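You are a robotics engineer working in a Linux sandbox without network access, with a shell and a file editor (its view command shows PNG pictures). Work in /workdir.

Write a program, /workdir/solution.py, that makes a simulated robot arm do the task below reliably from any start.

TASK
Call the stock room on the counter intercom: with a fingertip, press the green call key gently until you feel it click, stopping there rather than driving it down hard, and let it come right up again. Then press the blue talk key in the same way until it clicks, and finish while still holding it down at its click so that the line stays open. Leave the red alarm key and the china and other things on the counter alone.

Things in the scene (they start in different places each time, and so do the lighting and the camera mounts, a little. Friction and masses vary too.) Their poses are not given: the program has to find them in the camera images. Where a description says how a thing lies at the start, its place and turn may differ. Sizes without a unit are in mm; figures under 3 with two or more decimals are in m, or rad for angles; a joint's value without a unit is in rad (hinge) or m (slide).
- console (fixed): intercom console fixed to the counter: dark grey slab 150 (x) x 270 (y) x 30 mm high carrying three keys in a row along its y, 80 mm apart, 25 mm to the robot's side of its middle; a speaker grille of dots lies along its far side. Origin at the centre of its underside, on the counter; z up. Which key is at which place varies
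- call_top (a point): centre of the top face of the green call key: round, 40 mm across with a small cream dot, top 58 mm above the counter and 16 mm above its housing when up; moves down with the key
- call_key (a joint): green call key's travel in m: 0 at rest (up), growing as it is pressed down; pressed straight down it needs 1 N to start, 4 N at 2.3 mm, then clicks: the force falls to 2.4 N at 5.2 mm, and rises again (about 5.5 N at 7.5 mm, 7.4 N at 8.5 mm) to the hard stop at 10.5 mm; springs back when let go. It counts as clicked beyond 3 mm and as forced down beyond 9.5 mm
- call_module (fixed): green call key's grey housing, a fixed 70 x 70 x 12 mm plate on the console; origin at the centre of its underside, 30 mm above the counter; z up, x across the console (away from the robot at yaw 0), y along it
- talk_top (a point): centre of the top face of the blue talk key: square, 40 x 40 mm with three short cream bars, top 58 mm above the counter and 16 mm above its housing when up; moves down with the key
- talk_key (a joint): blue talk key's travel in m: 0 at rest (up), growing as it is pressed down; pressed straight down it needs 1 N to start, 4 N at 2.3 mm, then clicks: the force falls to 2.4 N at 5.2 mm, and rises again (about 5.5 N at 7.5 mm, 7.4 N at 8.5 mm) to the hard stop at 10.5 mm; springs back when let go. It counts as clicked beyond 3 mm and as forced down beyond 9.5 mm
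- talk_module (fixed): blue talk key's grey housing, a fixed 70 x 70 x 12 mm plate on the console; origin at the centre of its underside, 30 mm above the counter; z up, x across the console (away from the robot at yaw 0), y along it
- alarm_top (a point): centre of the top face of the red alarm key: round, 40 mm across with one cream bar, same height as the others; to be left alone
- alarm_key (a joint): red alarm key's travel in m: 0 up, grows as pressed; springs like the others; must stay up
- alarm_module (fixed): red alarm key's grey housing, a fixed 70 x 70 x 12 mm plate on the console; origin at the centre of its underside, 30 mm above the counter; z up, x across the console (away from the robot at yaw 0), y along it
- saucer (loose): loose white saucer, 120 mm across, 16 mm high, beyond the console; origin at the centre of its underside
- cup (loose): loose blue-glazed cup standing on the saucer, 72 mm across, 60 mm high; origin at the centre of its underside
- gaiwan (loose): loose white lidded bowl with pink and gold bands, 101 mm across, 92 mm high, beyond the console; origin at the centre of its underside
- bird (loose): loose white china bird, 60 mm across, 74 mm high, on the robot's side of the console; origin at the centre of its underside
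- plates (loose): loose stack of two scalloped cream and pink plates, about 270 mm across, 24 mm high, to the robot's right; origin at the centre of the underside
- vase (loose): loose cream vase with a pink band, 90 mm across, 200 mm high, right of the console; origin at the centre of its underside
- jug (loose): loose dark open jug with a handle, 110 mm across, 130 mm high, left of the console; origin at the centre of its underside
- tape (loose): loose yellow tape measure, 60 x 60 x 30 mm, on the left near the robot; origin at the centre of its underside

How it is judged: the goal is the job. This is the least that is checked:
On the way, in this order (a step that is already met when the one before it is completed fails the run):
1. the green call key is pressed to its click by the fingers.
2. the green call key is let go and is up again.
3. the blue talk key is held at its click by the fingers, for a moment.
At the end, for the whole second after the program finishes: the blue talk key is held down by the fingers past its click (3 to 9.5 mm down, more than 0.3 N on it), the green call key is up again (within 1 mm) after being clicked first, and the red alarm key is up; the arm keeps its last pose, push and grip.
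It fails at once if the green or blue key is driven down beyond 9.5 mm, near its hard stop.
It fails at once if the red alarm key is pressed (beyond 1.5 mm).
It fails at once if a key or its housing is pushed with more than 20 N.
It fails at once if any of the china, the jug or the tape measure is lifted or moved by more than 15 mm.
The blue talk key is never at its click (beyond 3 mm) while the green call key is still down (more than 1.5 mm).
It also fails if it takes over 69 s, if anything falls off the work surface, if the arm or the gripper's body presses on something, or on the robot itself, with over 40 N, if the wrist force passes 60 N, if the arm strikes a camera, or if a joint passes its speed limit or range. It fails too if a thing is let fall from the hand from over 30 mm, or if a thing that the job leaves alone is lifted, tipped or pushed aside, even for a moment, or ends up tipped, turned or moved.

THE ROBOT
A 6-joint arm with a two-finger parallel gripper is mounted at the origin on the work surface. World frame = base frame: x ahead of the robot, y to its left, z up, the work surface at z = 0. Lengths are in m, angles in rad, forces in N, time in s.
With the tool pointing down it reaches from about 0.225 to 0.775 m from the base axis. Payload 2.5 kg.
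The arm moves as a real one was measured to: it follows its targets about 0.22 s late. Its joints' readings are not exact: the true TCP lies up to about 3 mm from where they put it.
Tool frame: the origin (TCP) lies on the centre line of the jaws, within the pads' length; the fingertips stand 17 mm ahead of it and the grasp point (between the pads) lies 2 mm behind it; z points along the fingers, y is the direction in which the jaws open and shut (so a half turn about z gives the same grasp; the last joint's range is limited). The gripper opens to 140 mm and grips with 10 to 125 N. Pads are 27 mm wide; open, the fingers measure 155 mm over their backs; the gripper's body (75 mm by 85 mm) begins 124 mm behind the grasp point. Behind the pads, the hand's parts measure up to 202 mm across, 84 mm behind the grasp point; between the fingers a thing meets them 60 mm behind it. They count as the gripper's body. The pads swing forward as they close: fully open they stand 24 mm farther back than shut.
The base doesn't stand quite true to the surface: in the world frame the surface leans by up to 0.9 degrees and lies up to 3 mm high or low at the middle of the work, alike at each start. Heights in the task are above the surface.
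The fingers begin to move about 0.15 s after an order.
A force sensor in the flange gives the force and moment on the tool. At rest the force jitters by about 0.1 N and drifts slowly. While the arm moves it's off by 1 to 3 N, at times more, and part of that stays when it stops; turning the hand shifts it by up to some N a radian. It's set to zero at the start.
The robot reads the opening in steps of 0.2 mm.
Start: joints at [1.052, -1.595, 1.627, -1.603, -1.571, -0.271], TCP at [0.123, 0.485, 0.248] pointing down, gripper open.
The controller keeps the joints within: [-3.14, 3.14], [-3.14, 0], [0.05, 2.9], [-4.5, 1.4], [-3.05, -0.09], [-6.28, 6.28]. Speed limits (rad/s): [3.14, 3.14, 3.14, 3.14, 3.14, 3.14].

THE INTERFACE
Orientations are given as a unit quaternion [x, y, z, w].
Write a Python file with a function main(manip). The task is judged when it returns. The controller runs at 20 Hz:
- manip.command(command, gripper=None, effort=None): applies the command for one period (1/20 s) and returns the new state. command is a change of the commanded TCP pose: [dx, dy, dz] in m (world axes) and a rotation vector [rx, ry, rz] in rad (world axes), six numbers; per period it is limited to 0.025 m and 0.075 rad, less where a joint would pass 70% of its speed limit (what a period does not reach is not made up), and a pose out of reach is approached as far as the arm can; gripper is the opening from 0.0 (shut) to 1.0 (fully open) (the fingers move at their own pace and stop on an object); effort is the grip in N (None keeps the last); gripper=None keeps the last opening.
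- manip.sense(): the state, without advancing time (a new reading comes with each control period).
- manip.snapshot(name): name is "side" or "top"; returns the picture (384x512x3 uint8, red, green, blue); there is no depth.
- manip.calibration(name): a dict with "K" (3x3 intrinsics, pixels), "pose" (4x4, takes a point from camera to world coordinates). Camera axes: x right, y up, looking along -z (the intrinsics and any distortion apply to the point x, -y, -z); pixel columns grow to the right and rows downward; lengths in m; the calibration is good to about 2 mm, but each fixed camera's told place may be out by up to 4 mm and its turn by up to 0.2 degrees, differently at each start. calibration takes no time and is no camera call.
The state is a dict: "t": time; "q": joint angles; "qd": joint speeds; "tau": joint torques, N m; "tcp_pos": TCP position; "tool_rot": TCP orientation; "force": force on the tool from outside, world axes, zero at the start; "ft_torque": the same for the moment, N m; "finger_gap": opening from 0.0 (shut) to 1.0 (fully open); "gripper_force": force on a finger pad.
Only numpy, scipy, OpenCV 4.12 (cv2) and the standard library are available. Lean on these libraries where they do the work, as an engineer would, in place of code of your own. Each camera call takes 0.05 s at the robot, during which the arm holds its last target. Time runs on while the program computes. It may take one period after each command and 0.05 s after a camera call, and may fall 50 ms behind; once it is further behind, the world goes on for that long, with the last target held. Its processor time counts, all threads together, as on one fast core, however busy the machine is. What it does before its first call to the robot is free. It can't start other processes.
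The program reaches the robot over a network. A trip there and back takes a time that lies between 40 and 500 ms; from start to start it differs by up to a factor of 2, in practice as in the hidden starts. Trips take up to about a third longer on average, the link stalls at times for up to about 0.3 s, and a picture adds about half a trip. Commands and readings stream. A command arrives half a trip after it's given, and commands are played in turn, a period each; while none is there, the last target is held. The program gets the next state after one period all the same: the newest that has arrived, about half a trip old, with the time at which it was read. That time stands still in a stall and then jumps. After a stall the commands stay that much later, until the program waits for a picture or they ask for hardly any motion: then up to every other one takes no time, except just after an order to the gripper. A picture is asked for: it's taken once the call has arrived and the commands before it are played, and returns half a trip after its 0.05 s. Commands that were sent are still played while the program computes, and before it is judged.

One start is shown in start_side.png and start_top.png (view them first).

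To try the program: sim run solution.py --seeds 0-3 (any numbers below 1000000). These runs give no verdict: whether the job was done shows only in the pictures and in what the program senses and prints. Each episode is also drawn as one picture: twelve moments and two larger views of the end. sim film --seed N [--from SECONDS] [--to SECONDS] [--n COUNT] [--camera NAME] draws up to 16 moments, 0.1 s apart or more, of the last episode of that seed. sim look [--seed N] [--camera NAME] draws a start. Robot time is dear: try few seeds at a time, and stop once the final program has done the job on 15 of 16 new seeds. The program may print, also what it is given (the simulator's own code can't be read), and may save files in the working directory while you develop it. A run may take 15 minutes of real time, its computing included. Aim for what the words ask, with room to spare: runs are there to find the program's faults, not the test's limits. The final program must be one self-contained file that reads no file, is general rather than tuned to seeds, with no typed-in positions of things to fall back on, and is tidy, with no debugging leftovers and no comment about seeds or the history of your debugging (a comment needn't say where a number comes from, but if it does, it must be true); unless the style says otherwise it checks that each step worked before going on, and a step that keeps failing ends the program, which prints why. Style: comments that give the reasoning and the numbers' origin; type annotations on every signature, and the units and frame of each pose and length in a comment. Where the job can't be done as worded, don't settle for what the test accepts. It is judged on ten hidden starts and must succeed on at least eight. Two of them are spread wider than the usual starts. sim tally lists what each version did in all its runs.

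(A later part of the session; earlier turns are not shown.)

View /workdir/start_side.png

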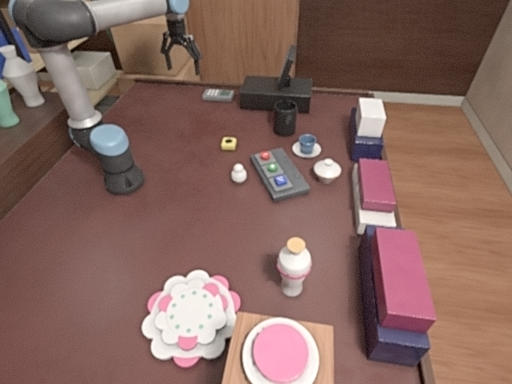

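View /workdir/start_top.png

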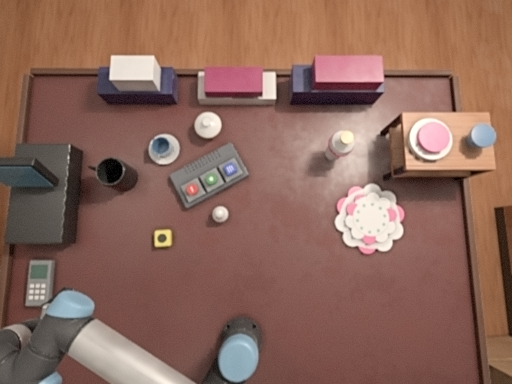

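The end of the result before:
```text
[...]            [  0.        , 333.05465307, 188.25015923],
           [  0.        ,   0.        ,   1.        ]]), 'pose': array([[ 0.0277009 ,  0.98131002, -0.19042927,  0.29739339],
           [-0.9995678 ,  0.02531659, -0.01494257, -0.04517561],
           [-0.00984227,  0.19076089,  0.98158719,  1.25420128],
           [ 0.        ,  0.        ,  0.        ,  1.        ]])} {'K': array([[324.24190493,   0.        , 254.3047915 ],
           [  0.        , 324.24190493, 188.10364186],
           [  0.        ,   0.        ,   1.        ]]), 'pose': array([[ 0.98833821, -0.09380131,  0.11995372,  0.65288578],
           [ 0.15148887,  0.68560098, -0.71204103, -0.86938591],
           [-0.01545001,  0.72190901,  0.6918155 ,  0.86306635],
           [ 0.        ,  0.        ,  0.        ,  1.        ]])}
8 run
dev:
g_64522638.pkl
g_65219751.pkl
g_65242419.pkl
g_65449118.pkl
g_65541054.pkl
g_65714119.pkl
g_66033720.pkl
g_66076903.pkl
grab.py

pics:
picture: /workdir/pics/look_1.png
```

```bash
cd /workdir; cat > dev/m.py <<'E'
import pickle,glob,cv2,numpy as np
D=[pickle.load(open(f,'rb')) for f in sorted(glob.glob('dev/g_*.pkl'))]
print(D[0]['top_c'].keys())
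T=[cv2.resize(d['top'][0][90:260,130:330],None,fx=2.4,fy=2.4,interpolation=cv2.INTER_CUBIC) for d in D]
S=[cv2.resize(d['side'][0][100:270,180:380],None,fx=2.4,fy=2.4,interpolation=cv2.INTER_CUBIC) for d in D]
cv2.imwrite('dev/m.png',np.vstack([np.hstack(T[:4]),np.hstack(S[:4]),np.hstack(T[4:]),np.hstack(S[4:])])[...,::-1])
E
python3 dev/m.py
```

View /workdir/dev/m.png

View /workdir/pics/look_1.png

```text
dict_keys(['K', 'pose'])
```

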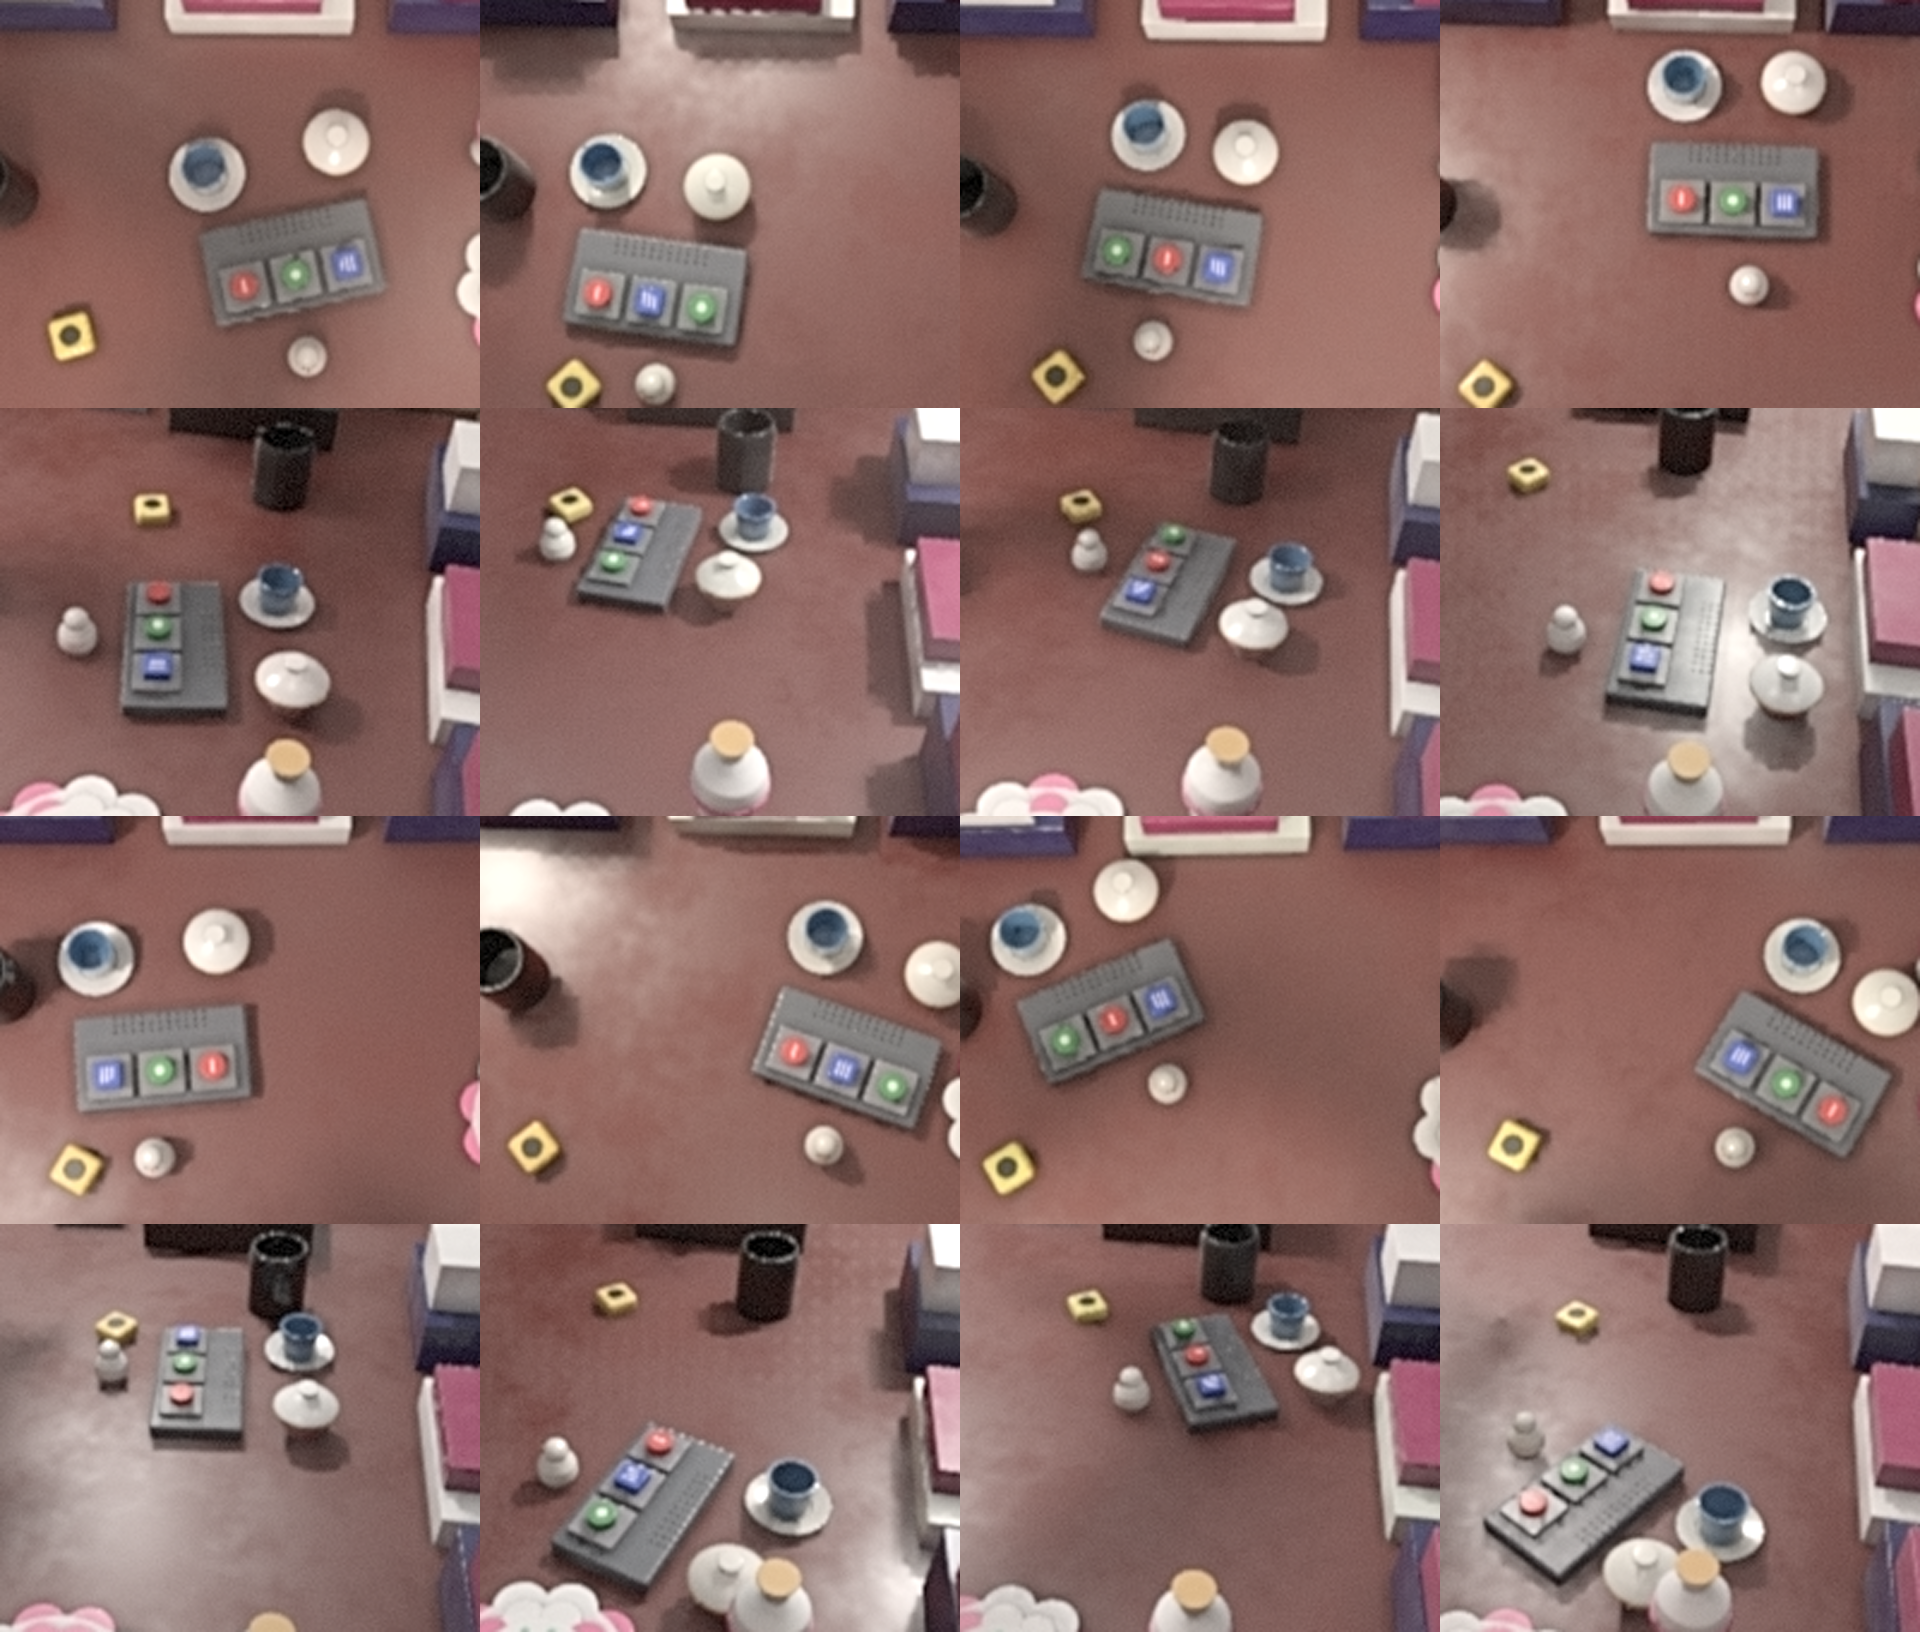

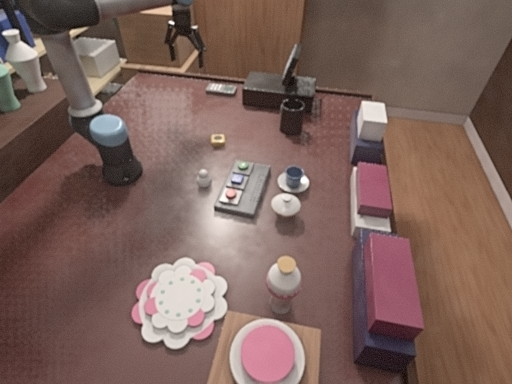

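```bash
cd /workdir; cat > dev/vis.py <<'E'
from __future__ import annotations
import itertools
from typing import Any
import cv2
import numpy as np

KEY_HEIGHT = 0.058
KEY_PITCH = 0.080
KEY_RADIUS = 0.020
CELL = 0.002
MAP_X = (0.20, 0.80)
MAP_Y = (-0.50, 0.50)
COLOURS = ("red", "green", "blue")

def plan_view(image, calibration):
    x, y = np.meshgrid(np.arange(*MAP_X, CELL), np.arange(*MAP_Y, CELL), indexing="ij")
    world = np.stack([x, y, np.full_like(x, KEY_HEIGHT)], axis=-1)
    pose = np.asarray(calibration["pose"])
    optical = (world - pose[:3, 3]) @ pose[:3, :3] * [1, -1, -1]
    pixels = optical @ np.asarray(calibration["K"]).T
    pixels = (pixels[..., :2] / pixels[..., 2:]).astype(np.float32)
    return cv2.remap(image, pixels, None, cv2.INTER_LINEAR)

def colour_maps(view):
    r, g, b = cv2.split(view.astype(np.float32))
    return {"red": r - np.maximum(g, b), "green": g - np.maximum(r, b), "blue": b - np.maximum(r, g)}

def key_scores(view):
    r = np.hypot(*np.mgrid[-17:18, -17:18]) * CELL
    face = (r <= KEY_RADIUS).astype(np.float32)
    ring = ((r >= 0.026) & (r <= 0.034)).astype(np.float32)
    kernel = face / face.sum() - ring / ring.sum()
    return {c: cv2.filter2D(np.maximum(m, 0), -1, kernel) for c, m in colour_maps(view).items()}

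def peaks(score, n=6):
    top = (score == cv2.dilate(score, np.ones((21, 21), np.uint8))) & (score > 4)
    cells = np.argwhere(top)
    cells = cells[np.argsort(-score[top])[:n]]
    out = []
    for i, j in cells:
        i0, j0 = max(i-8,0), max(j-8,0)
        w = np.maximum(score[i0:i+9, j0:j+9] - 0.5*score[i, j], 0)
        m = cv2.moments(w)
        out.append((np.array([MAP_X[0], MAP_Y[0]]) + CELL*np.array([i0+m["m01"]/m["m00"], j0+m["m10"]/m["m00"]]), float(score[i, j])))
    return out

def find(image, cal):
    sc = key_scores(plan_view(image, cal))
    P = [peaks(sc[c]) for c in COLOURS]
    best = None
    for trio in itertools.product(*P):
        p = np.array([t[0] for t in trio])
        d = np.sort(np.linalg.norm(p - np.roll(p, 1, 0), axis=1))
        err = np.abs(d - KEY_PITCH*np.array([1,1,2])).max()
        s = min(t[1] for t in trio)
        if err < 0.008 and (best is None or s > best[0]): best = (s, p, err, [t[1] for t in trio])
    return best, [[round(t[1]) for t in p] for p in P]
if __name__ == "__main__":
    import pickle, glob, time
    np.set_printoptions(precision=1, suppress=True, linewidth=200)
    for f in sorted(glob.glob('dev/g_*.pkl')):
        d = pickle.load(open(f,'rb')); R=[]
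        for n in ("top","side"):
            t=time.time(); b,a = find(d[n][0], d[n+"_c"]); R.append(b[1])
            print(n, (b[1]*1000).ravel(), round(b[2]*1000,1), np.array(b[3]), a, round(time.time()-t,3))
        print('   diff', ((R[1]-R[0])*1000).ravel())
E
python3 dev/vis.py
```

```text
top [ 459.9   35.3  477.9  -42.3  495.3 -119.9] 0.8 [54.7 21.2 35.8] [[55, 37, 32, 30, 15, 14], [21], [36, 9]] 0.037
side [ 466.5   32.1  484.3  -47.2  499.8 -118.9] 6.7 [43.6 17.6 29.8] [[44, 31, 26, 21, 17, 15], [18], [30, 9, 5]] 0.03
   diff [ 6.6 -3.2  6.3 -4.9  4.5  1. ]
top [436.4 248.5 417.4  90.3 426.8 169.1] 0.7 [70.  27.5 38.8] [[70, 30, 28, 27, 17, 14], [28], [39, 12]] 0.03
side [437.8 242.1 420.1  85.2 426.5 167.4] 4.4 [39.7 19.8 28.2] [[40, 24, 21, 20, 15, 13], [20], [28, 11]] 0.031
   diff [ 1.4 -6.4  2.7 -5.1 -0.3 -1.8]
top [498.6 115.6 510.2 194.2 485.8  37.3] 1.3 [61.9 23.9 39.8] [[62, 37, 32, 26, 21, 18], [24], [40, 12]] 0.03
side [498.5 105.1 509.6 177.5 487.2  21.3] 6.8 [41.7 17.5 30.8] [[42, 29, 26, 25, 14, 12], [18], [31, 10, 5]] 0.029
   diff [ -0.  -10.5  -0.7 -16.7   1.5 -16.1]
top [ 590.6   43.   588.9  -36.8  587.2 -116.4] 0.6 [65.9 26.4 36.5] [[66, 35, 29, 27, 16, 15], [26], [36, 7]] 0.03
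side [ 592.6   40.   590.2  -40.1  589.6 -121.2] 1.2 [34.8 13.1 26.5] [[35, 25, 25, 21, 12, 12], [13], [27, 7]] 0.033
   diff [ 2.  -3.1  1.3 -3.3  2.3 -4.8]
top [503.3  88.3 497.1 167.  490.5 246.1] 1.7 [67.3 28.2 38.8] [[67, 28, 28, 28, 28, 15], [28], [39, 12]] 0.034
Traceback (most recent call last):
  File "/workdir/dev/vis.py", line 64, in <module>
    t=time.time(); b,a = find(d[n][0], d[n+"_c"]); R.append(b[1])
                                                            ~^^^
TypeError: 'NoneType' object is not subscriptable
```

```bash
cd /workdir; time (for s in $(seq 100 159); do p=$(sim look --seed $s --camera top | sed 's/picture: //'); mv $p dev/top_$s.png; done); cat > dev/t.py <<'E'
import sys; sys.path.insert(0,'dev')
from vis import *
import pickle,glob
np.set_printoptions(precision=0, suppress=True, linewidth=200)
D=[pickle.load(open(f,'rb')) for f in sorted(glob.glob('dev/g_*.pkl'))]
for d in D:
    b,a=find(d['top'][0],d['top_c']); print((b[1]*1000).ravel(), round(b[2]*1000,1), np.array(b[3]),a)
T=[]
for f in sorted(glob.glob('dev/top_*.png')):
    im=cv2.imread(f)[...,::-1].copy(); b,a=find(im,D[0]['top_c'])
    print(f, None if b is None else ((b[1]*1000).ravel(), round(b[2]*1000,1), np.array(b[3])),a[1:])
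    T.append(im[100:250,140:380])
cv2.imwrite('dev/m.png',np.vstack([np.hstack(T[i:i+6]) for i in range(0,60,6)])[...,::-1])
E
python3 dev/t.py
```

View /workdir/dev/m.png

```text
[ 460.   35.  478.  -42.  495. -120.] 0.8 [55. 21. 36.] [[55, 37, 32, 30, 15, 14], [21], [36, 9]]
[436. 248. 417.  90. 427. 169.] 0.7 [70. 28. 39.] [[70, 30, 28, 27, 17, 14], [28], [39, 12]]
[499. 116. 510. 194. 486.  37.] 1.3 [62. 24. 40.] [[62, 37, 32, 26, 21, 18], [24], [40, 12]]
[ 591.   43.  589.  -37.  587. -116.] 0.6 [66. 26. 36.] [[66, 35, 29, 27, 16, 15], [26], [36, 7]]
[503.  88. 497. 167. 490. 246.] 1.7 [67. 28. 39.] [[67, 28, 28, 28, 28, 15], [28], [39, 12]]
[ 515.  -43.  463. -194.  489. -119.] 0.2 [65. 27. 36.] [[65, 33, 32, 23, 22, 16], [27], [36, 9]]
[585. 190. 553. 264. 612. 117.] 2.0 [60. 23. 32.] [[60, 32, 30, 29, 17, 16], [23], [32, 12]]
[ 443. -186.  484. -117.  524.  -48.] 0.5 [68. 28. 39.] [[68, 35, 29, 23, 21, 16], [28], [39, 12]]
dev/top_100.png (array([ 539., -118.,  558.,  -41.,  576.,   36.]), np.float64(1.9), array([59., 21., 33.])) [[21], [33, 6]]
dev/top_101.png (array([458., 122., 455., -38., 456.,  42.]), np.float64(0.5), array([70., 26., 39.])) [[26], [39, 12]]
dev/top_102.png (array([460., 178., 452., 101., 445.,  22.]), np.float64(3.5), array([61., 21., 39.])) [[21], [39, 12]]
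dev/top_103.png (array([ 656., -235.,  572.,  -98.,  614., -166.]), np.float64(1.1), array([60., 24., 31.])) [[24], [31, 7]]
dev/top_104.png (array([513., 197., 513., 117., 513.,  37.]), np.float64(0.1), array([66., 25., 38.])) [[25], [38, 10]]
dev/top_105.png (array([509., 156., 501.,  76., 515., 235.]), np.float64(0.2), array([58., 25., 36.])) [[25], [36, 13]]
dev/top_106.png (array([ 528.,  -27.,  524., -106.,  520., -183.]), np.float64(4.1), array([63., 25., 41.])) [[25], [41, 12]]
dev/top_107.png (array([637., -87., 603.,  66., 620., -10.]), np.float64(3.0), array([63., 27., 37.])) [[27], [37, 10]]
dev/top_108.png (array([ 444., -143.,  507.,    5.,  476.,  -68.]), np.float64(1.3), array([64., 23., 38.])) [[23], [38, 9]]
dev/top_109.png (array([466.,  34., 405., 182., 435., 107.]), np.float64(0.3), array([65., 31., 38.])) [[31], [38, 13]]
dev/top_110.png (array([570., 161., 577.,  82., 585.,   3.]), np.float64(1.4), array([66., 25., 40.])) [[25], [40, 10]]
dev/top_111.png (array([ 533.,  -68.,  547., -224.,  540., -147.]), np.float64(3.4), array([64., 24., 38.])) [[24], [38, 10]]
dev/top_112.png (array([559., 152., 547.,  73., 535.,  -6.]), np.float64(0.9), array([68., 25., 38.])) [[25], [38, 11]]
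dev/top_113.png (array([ 439.,  -47.,  451., -124.,  425.,   30.]), np.float64(3.4), array([70., 27., 39.])) [[27], [39, 11]]
dev/top_114.png (array([ 608., -265.,  607., -184.,  605., -102.]), np.float64(2.8), array([67., 27., 39.])) [[27], [39, 13]]
dev/top_115.png (array([578., 157., 611.,  -0., 594.,  78.]), np.float64(1.3), array([65., 24., 39.])) [[24], [39, 9]]
dev/top_116.png (array([452., 192., 485.,  33., 469., 113.]), np.float64(2.3), array([63., 23., 38.])) [[23], [38, 11]]
dev/top_117.png (array([ 452., -137.,  435.,   22.,  443.,  -58.]), np.float64(0.4), array([67., 26., 39.])) [[26], [39, 8]]
dev/top_118.png (array([486.,  62., 461., -13., 509., 137.]), np.float64(1.8), array([69., 28., 39.])) [[28], [39, 11]]
dev/top_119.png (array([461.,  -1., 436., 157., 448.,  78.]), np.float64(0.4), array([69., 28., 37.])) [[28], [37, 13]]
dev/top_120.png (array([ 556.,   39.,  567.,  -39.,  578., -117.]), np.float64(2.5), array([70., 26., 36.])) [[26], [36, 13]]
dev/top_121.png (array([ 426.,  -37.,  390., -192.,  408., -115.]), np.float64(1.3), array([69., 25., 36.])) [[25], [36, 6]]
dev/top_122.png (array([ 536.,  -16.,  525., -172.,  531.,  -94.]), np.float64(3.1), array([59., 23., 36.])) [[23], [36, 6]]
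dev/top_123.png (array([ 599., -119.,  596.,  -41.,  600., -197.]), np.float64(3.8), array([65., 23., 35.])) [[23], [35, 9]]
dev/top_124.png (array([592.,  78., 619.,   3., 564., 152.]), np.float64(0.8), array([64., 24., 39.])) [[24], [39, 10]]
dev/top_125.png (array([627.,  77., 624., -83., 625.,  -3.]), np.float64(0.3), array([60., 24., 42.])) [[24], [42, 8]]
dev/top_126.png (array([504.,  -5., 466.,  64., 428., 132.]), np.float64(3.1), array([61., 25., 37.])) [[25], [37, 10]]
dev/top_127.png (array([ 502.,  -88.,  495., -166.,  488., -244.]), np.float64(2.7), array([61., 23., 41.])) [[23], [41, 9]]
dev/top_128.png (array([ 586.,  -44.,  618.,   29.,  553., -115.]), np.float64(2.1), array([64., 26., 37.])) [[26], [37, 8]]
dev/top_129.png (array([ 508., -157.,  504.,  -77.,  510., -236.]), np.float64(1.2), array([71., 29., 36.])) [[29], [36, 13]]
dev/top_130.png (array([ 470., -151.,  462.,  -73.,  453.,    5.]), np.float64(3.5), array([65., 27., 42.])) [[27], [42, 10]]
dev/top_131.png (array([ 517., -119.,  552.,   35.,  534.,  -41.]), np.float64(1.8), array([65., 27., 39.])) [[27], [39, 14]]
dev/top_132.png (array([372., 164., 430., 110., 489.,  56.]), np.float64(1.1), array([61., 23., 35.])) [[23], [35, 8]]
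dev/top_133.png (array([607., -36., 575.,  35., 544., 107.]), np.float64(3.8), array([63., 23., 39.])) [[23], [39, 8]]
dev/top_134.png (array([ 432.,  -42.,  433.,   38.,  430., -121.]), np.float64(1.2), array([66., 25., 40.])) [[25], [40, 9]]
dev/top_135.png (array([573.,  34., 607., -37., 537., 105.]), np.float64(1.8), array([64., 24., 43.])) [[24], [43, 10]]
dev/top_136.png (array([602., -94., 586., -15., 571.,  65.]), np.float64(1.4), array([67., 23., 34.])) [[23], [34, 7]]
dev/top_137.png (array([ 478.,   -4.,  442., -157.,  460.,  -80.]), np.float64(2.9), array([64., 27., 38.])) [[27], [38, 10]]
dev/top_138.png (array([483.,  -7., 490.,  71., 497., 150.]), np.float64(2.6), array([62., 22., 39.])) [[22], [39, 7]]
dev/top_139.png (array([594.,  93., 598.,  15., 590., 172.]), np.float64(2.7), array([65., 23., 38.])) [[23], [38, 6]]
dev/top_140.png (array([ 619., -111.,  600.,   49.,  610.,  -31.]), np.float64(0.5), array([65., 23., 35.])) [[23], [35, 7]]
dev/top_141.png (array([546.,  58., 515., -99., 530., -20.]), np.float64(0.1), array([70., 27., 38.])) [[27], [38, 12]]
dev/top_142.png (array([ 553., -188.,  463.,  -54.,  508., -120.]), np.float64(1.3), array([67., 25., 34.])) [[25], [34, 9]]
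dev/top_143.png (array([480., 154., 525.,  87., 435., 220.]), np.float64(0.9), array([64., 24., 36.])) [[24], [36, 11]]
dev/top_144.png (array([ 533.,   -9.,  511., -168.,  522.,  -88.]), np.float64(0.3), array([63., 19., 36.])) [[19], [36, 11]]
dev/top_145.png (array([ 458.,  -20.,  450., -100.,  442., -179.]), np.float64(0.6), array([66., 26., 40.])) [[26], [40, 12]]
dev/top_146.png (array([ 495., -127.,  481., -205.,  508.,  -48.]), np.float64(0.7), array([64., 25., 39.])) [[25], [39, 6]]
dev/top_147.png (array([ 488.,  -51.,  497., -129.,  478.,   27.]), np.float64(2.5), array([64., 26., 41.])) [[26], [41, 10]]
dev/top_148.png (array([ 462.,  -91.,  476., -169.,  448.,  -13.]), np.float64(1.4), array([66., 27., 38.])) [[27], [38, 9]]
dev/top_149.png (array([ 585., -146.,  549.,  -75.,  620., -216.]), np.float64(1.9), array([62., 25., 41.])) [[25], [41, 10]]
dev/top_150.png (array([491., 229., 522.,  72., 507., 149.]), np.float64(1.6), array([67., 24., 34.])) [[24], [34, 12]]
dev/top_151.png (array([454., 116., 454.,  38., 453., -40.]), np.float64(3.7), array([55., 22., 35.])) [[22], [35, 6]]
dev/top_152.png (array([ 464., -104.,  506., -256.,  484., -180.]), np.float64(2.0), array([66., 26., 37.])) [[26], [37, 9]]
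dev/top_153.png (array([ 590.,   53.,  616., -101.,  602.,  -24.]), np.float64(3.7), array([67., 25., 36.])) [[25], [36, 9]]
dev/top_154.png (array([ 473.,  -21.,  482., -100.,  465.,   58.]), np.float64(1.3), array([68., 28., 39.])) [[28], [39, 11]]
dev/top_155.png (array([449., -36., 434.,  43., 420., 123.]), np.float64(0.9), array([64., 27., 38.])) [[27], [38, 10]]
dev/top_156.png (array([ 520., -111.,  480., -178.,  440., -245.]), np.float64(3.2), array([67., 23., 37.])) [[23], [37, 10]]
dev/top_157.png (array([589., -85., 602.,  72., 596.,  -6.]), np.float64(2.2), array([68., 29., 42.])) [[29], [42, 11]]
dev/top_158.png (array([425.,  32., 431., 110., 419., -48.]), np.float64(1.0), array([64., 22., 34.])) [[22], [34, 9]]
dev/top_159.png (array([555.,  74., 557.,  -4., 561., -82.]), np.float64(3.9), array([67., 25., 37.])) [[25], [37, 10]]

real	1m18.499s
user	0m1.500s
sys	0m0.482s
```

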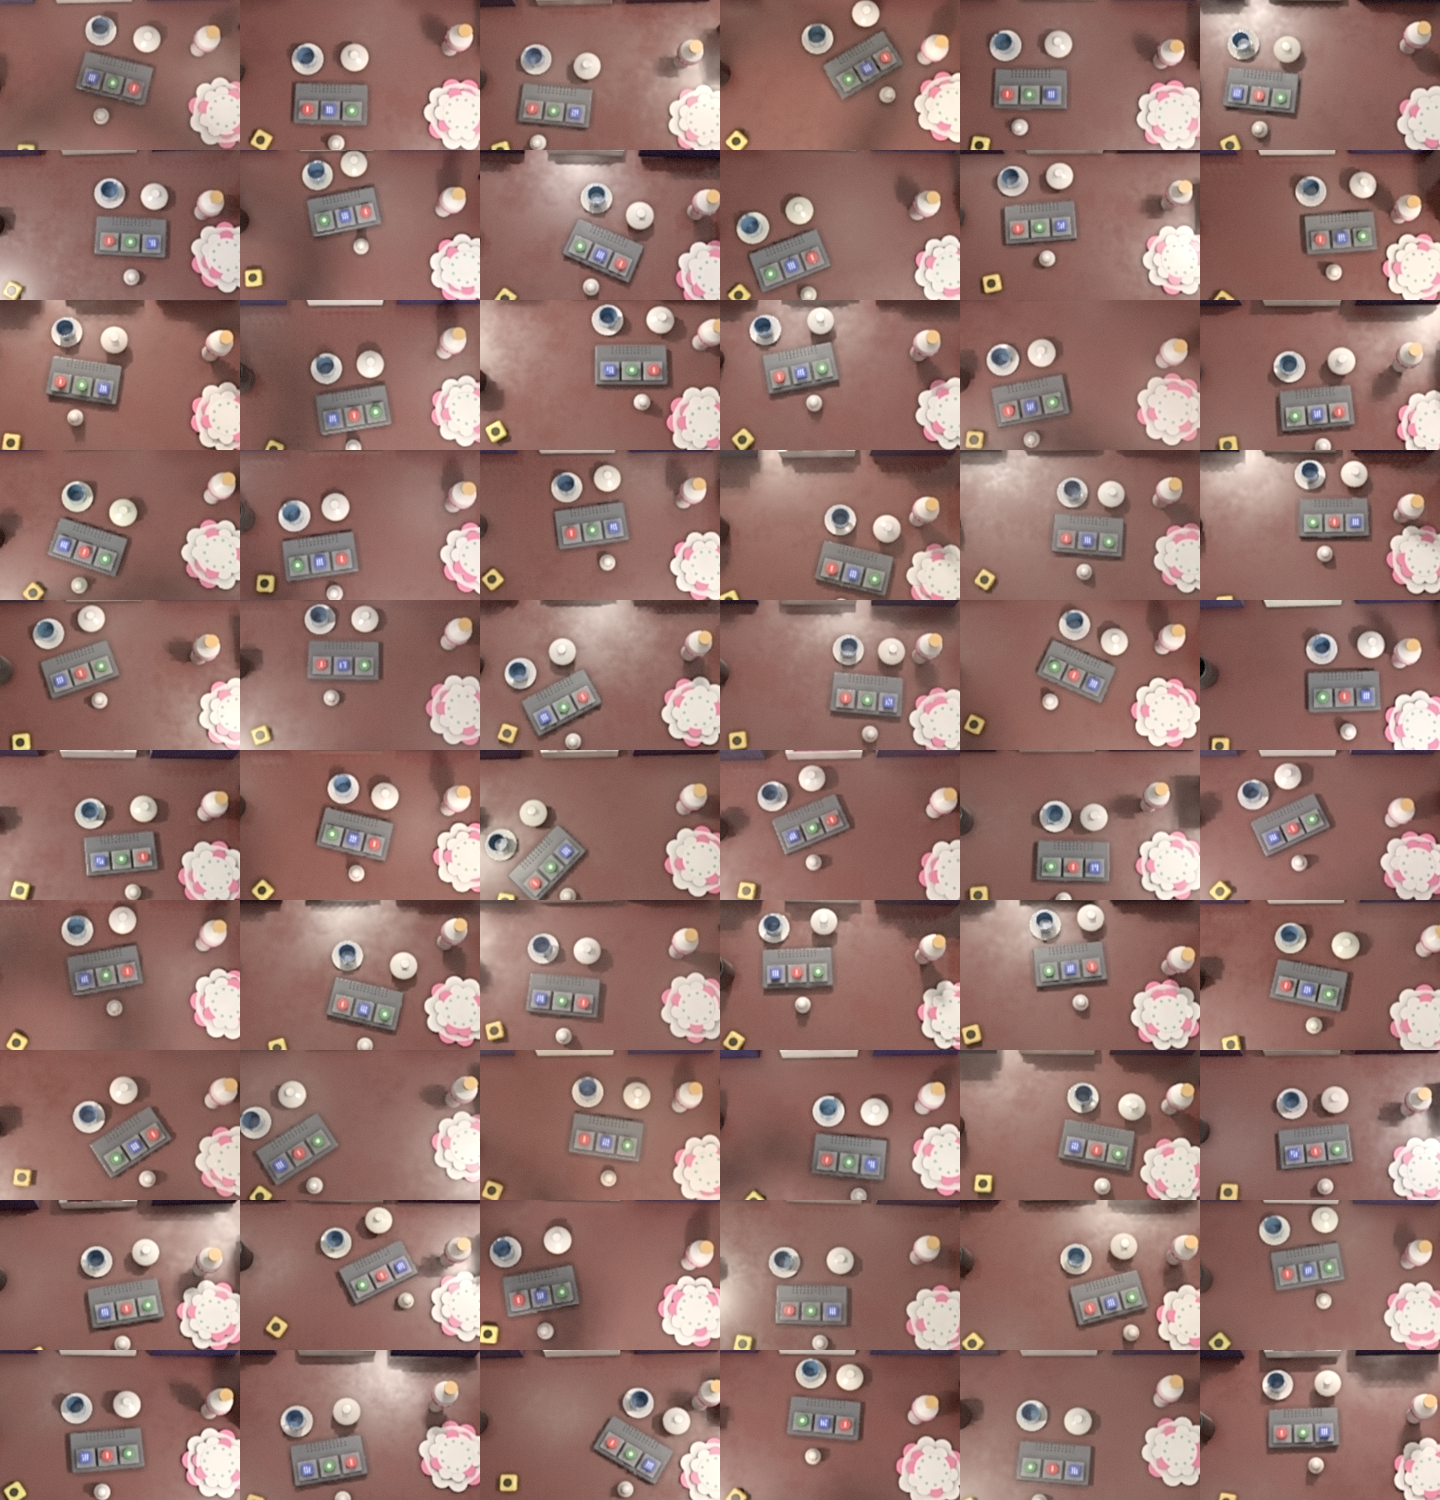

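```bash
cd /workdir; sed '/^if __name__/,$d' dev/vis.py > dev/probe.py; cat >> dev/probe.py <<'E'
from scipy.spatial.transform import Rotation as R
import pickle
def main(m):
    b,_=find(m.snapshot("top"),m.calibration("top")); P=b[1]
    s=m.sense(); pos=s["tcp_pos"].copy(); rot=R.from_quat(s["tool_rot"]); log=[]; ph=[0]
    def step(d,r=np.zeros(3)):
        nonlocal pos,s
        s=m.command(np.r_[d,r],gripper=0.0,effort=40); pos=pos+d
        log.append(np.r_[s["t"],ph[0],pos,s["tcp_pos"],s["force"],s["finger_gap"],s["gripper_force"]])
    def move(p,T,rv=np.zeros(3)):
        n=int(T*20); u=np.linspace(0,1,n+1); w=np.diff(u**3*(10-15*u+6*u*u)); d=p-pos
        for k in w: step(d*k,rv*k)
    def wait(T):
        for _ in range(int(T*20)): step(np.zeros(3))
    a=P[2]-P[1]; a/=np.linalg.norm(a); a*=np.sign(a[1])
    goal=R.from_matrix(np.array([[a[0],a[1],0],[a[1],-a[0],0],[0,0,-1]]).T)
    move(np.r_[P[1],pos[2]],3.5,(goal*rot.inv()).as_rotvec())
    for k in (1,2):
        ph[0]=10*k
        move(np.r_[P[k],0.075+0.015],2); wait(1.5)
        f0=np.mean([l[10] for l in log[-8:]]); ph[0]+=1
        while pos[2]>0.06:
            step(np.array([0,0,-0.00015 if pos[2]>s["tcp_pos"][2]-0.003 else 0]))
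            if np.mean([l[10] for l in log[-3:]])-f0>2.0: break
        zc=s["tcp_pos"][2]+0.001; print(k,zc,pos); ph[0]+=1
        wait(1.2); ph[0]+=1
        move(np.r_[P[k],zc-0.0065],3); ph[0]+=1; wait(2); ph[0]+=1
        if k==1:
            move(np.r_[P[k],zc+0.005],3); wait(1); move(np.r_[P[k],0.115],1); move(np.r_[P[2],0.115],1.5)
    np.save("/workdir/dev/log_%d.npy"%int(P[1][0]*1000),np.array(log))
E
sim run dev/probe.py --seeds 0-1; cat > dev/p.py <<'E'
import numpy as np,glob,sys
import matplotlib; matplotlib.use('Agg'); import matplotlib.pyplot as plt
F=sorted(glob.glob('dev/log_*.npy')); fig,A=plt.subplots(len(F)*2,2,figsize=(18,7*len(F)),width_ratios=[2,1])
for i,f in enumerate(F):
    L=np.load(f); a=A[2*i]; b=A[2*i+1]
    a[0].plot(L[:,0],L[:,8:11]); a[0].grid(); b[0].plot(L[:,0],L[:,[4,7]]*1e3); b[0].set_ylim(60,95); b[0].grid()
    for k in (1,2):
        s=(L[:,1]>10*k)&(L[:,1]<10*k+10)&(L[:,7]<.092); a[1].plot(L[s,7]*1e3,L[s,10],'.-',ms=2)
    a[1].grid(); b[1].plot(L[:,0],(L[:,5:7]-L[:,2:4])*1e3); b[1].set_ylim(-1,1)
plt.tight_layout(); plt.savefig('dev/p.png',dpi=90)
E
python3 dev/p.py
```

```text
seed 0: ran (41.37 s, 0.05 s of it while the program computed)
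  peaks (forces smoothed over 0.04 s; joint_speed as a share of its limit): {'wrist_N': 4.3, 'joint_speed': 0.34}
  printed:
    1 0.07681480450967043 [ 0.48380413 -0.11731205  0.07455   ]
    2 0.07716070555321285 [ 0.52354055 -0.04804041  0.07455   ]
seed 1: ran (40.83 s)
  peaks (forces smoothed over 0.04 s; joint_speed as a share of its limit): {'wrist_N': 4.36, 'joint_speed': 0.25}
  printed:
    1 0.07690404326902257 [0.55267633 0.26424317 0.0747    ]
    2 0.07790604359587625 [0.61246158 0.11705174 0.07575   ]
seed 0 drawn, picture: /workdir/pics/film_10_0.png
seed 1 drawn, picture: /workdir/pics/film_10_1.png
2 run
Traceback (most recent call last):
  File "/workdir/dev/p.py", line 2, in <module>
    import matplotlib; matplotlib.use('Agg'); import matplotlib.pyplot as plt
    ^^^^^^^^^^^^^^^^^
ModuleNotFoundError: No module named 'matplotlib'
```

```bash
cd /workdir; cat > dev/p.py <<'E'
import numpy as np,glob,sys,cv2
C=[(0,0,220),(0,150,0),(220,0,0),(0,0,0)]
def plot(series,xl,yl,W,H,gx,gy):
    im=np.full((H,W,3),255,np.uint8)
    X=lambda x:(np.asarray(x)-xl[0])/(xl[1]-xl[0])*W; Y=lambda y:H-(np.asarray(y)-yl[0])/(yl[1]-yl[0])*H
    for x in np.arange(np.ceil(xl[0]/gx)*gx,xl[1],gx): cv2.line(im,(int(X(x)),0),(int(X(x)),H),(220,)*3); cv2.putText(im,"%g"%x,(int(X(x)),H-3),0,.35,(0,0,0))
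    for y in np.arange(np.ceil(yl[0]/gy)*gy,yl[1],gy): cv2.line(im,(0,int(Y(y))),(W,int(Y(y))),(220,)*3); cv2.putText(im,"%g"%y,(0,int(Y(y))),0,.35,(0,0,0))
    for (x,y),c in zip(series,C): cv2.polylines(im,[np.c_[X(x),Y(y)].astype(np.int32)],False,c,1,cv2.LINE_AA)
    cv2.rectangle(im,(0,0),(W-1,H-1),(0,0,0)); return im
if __name__=="__main__":
  rows=[]
  for f in sorted(glob.glob('dev/log_*.npy')):
    L=np.load(f); t=L[:,0]; T=(0,t[-1])
    S=[(L[:,1]>10*k)&(L[:,1]<10*k+10)&(L[:,7]<.092) for k in (1,2)]
    rows.append(np.hstack([plot([(t,L[:,i]) for i in (8,9,10)],T,(-4,7),1100,380,2,1),plot([(L[s,7]*1e3,L[s,10]) for s in S],(68,92),(-4,7),700,380,1,1)]))
    rows.append(np.hstack([plot([(t,L[:,i]*1e3) for i in (4,7)],T,(65,95),1100,300,2,5),plot([(t,(L[:,i+3]-L[:,i])*1e3) for i in (2,3,4)],T,(-1,1),700,300,4,.25)]))
  cv2.imwrite('dev/p.png',np.vstack(rows))
E
python3 dev/p.py
```

View /workdir/dev/p.png

View /workdir/pics/film_10_0.png

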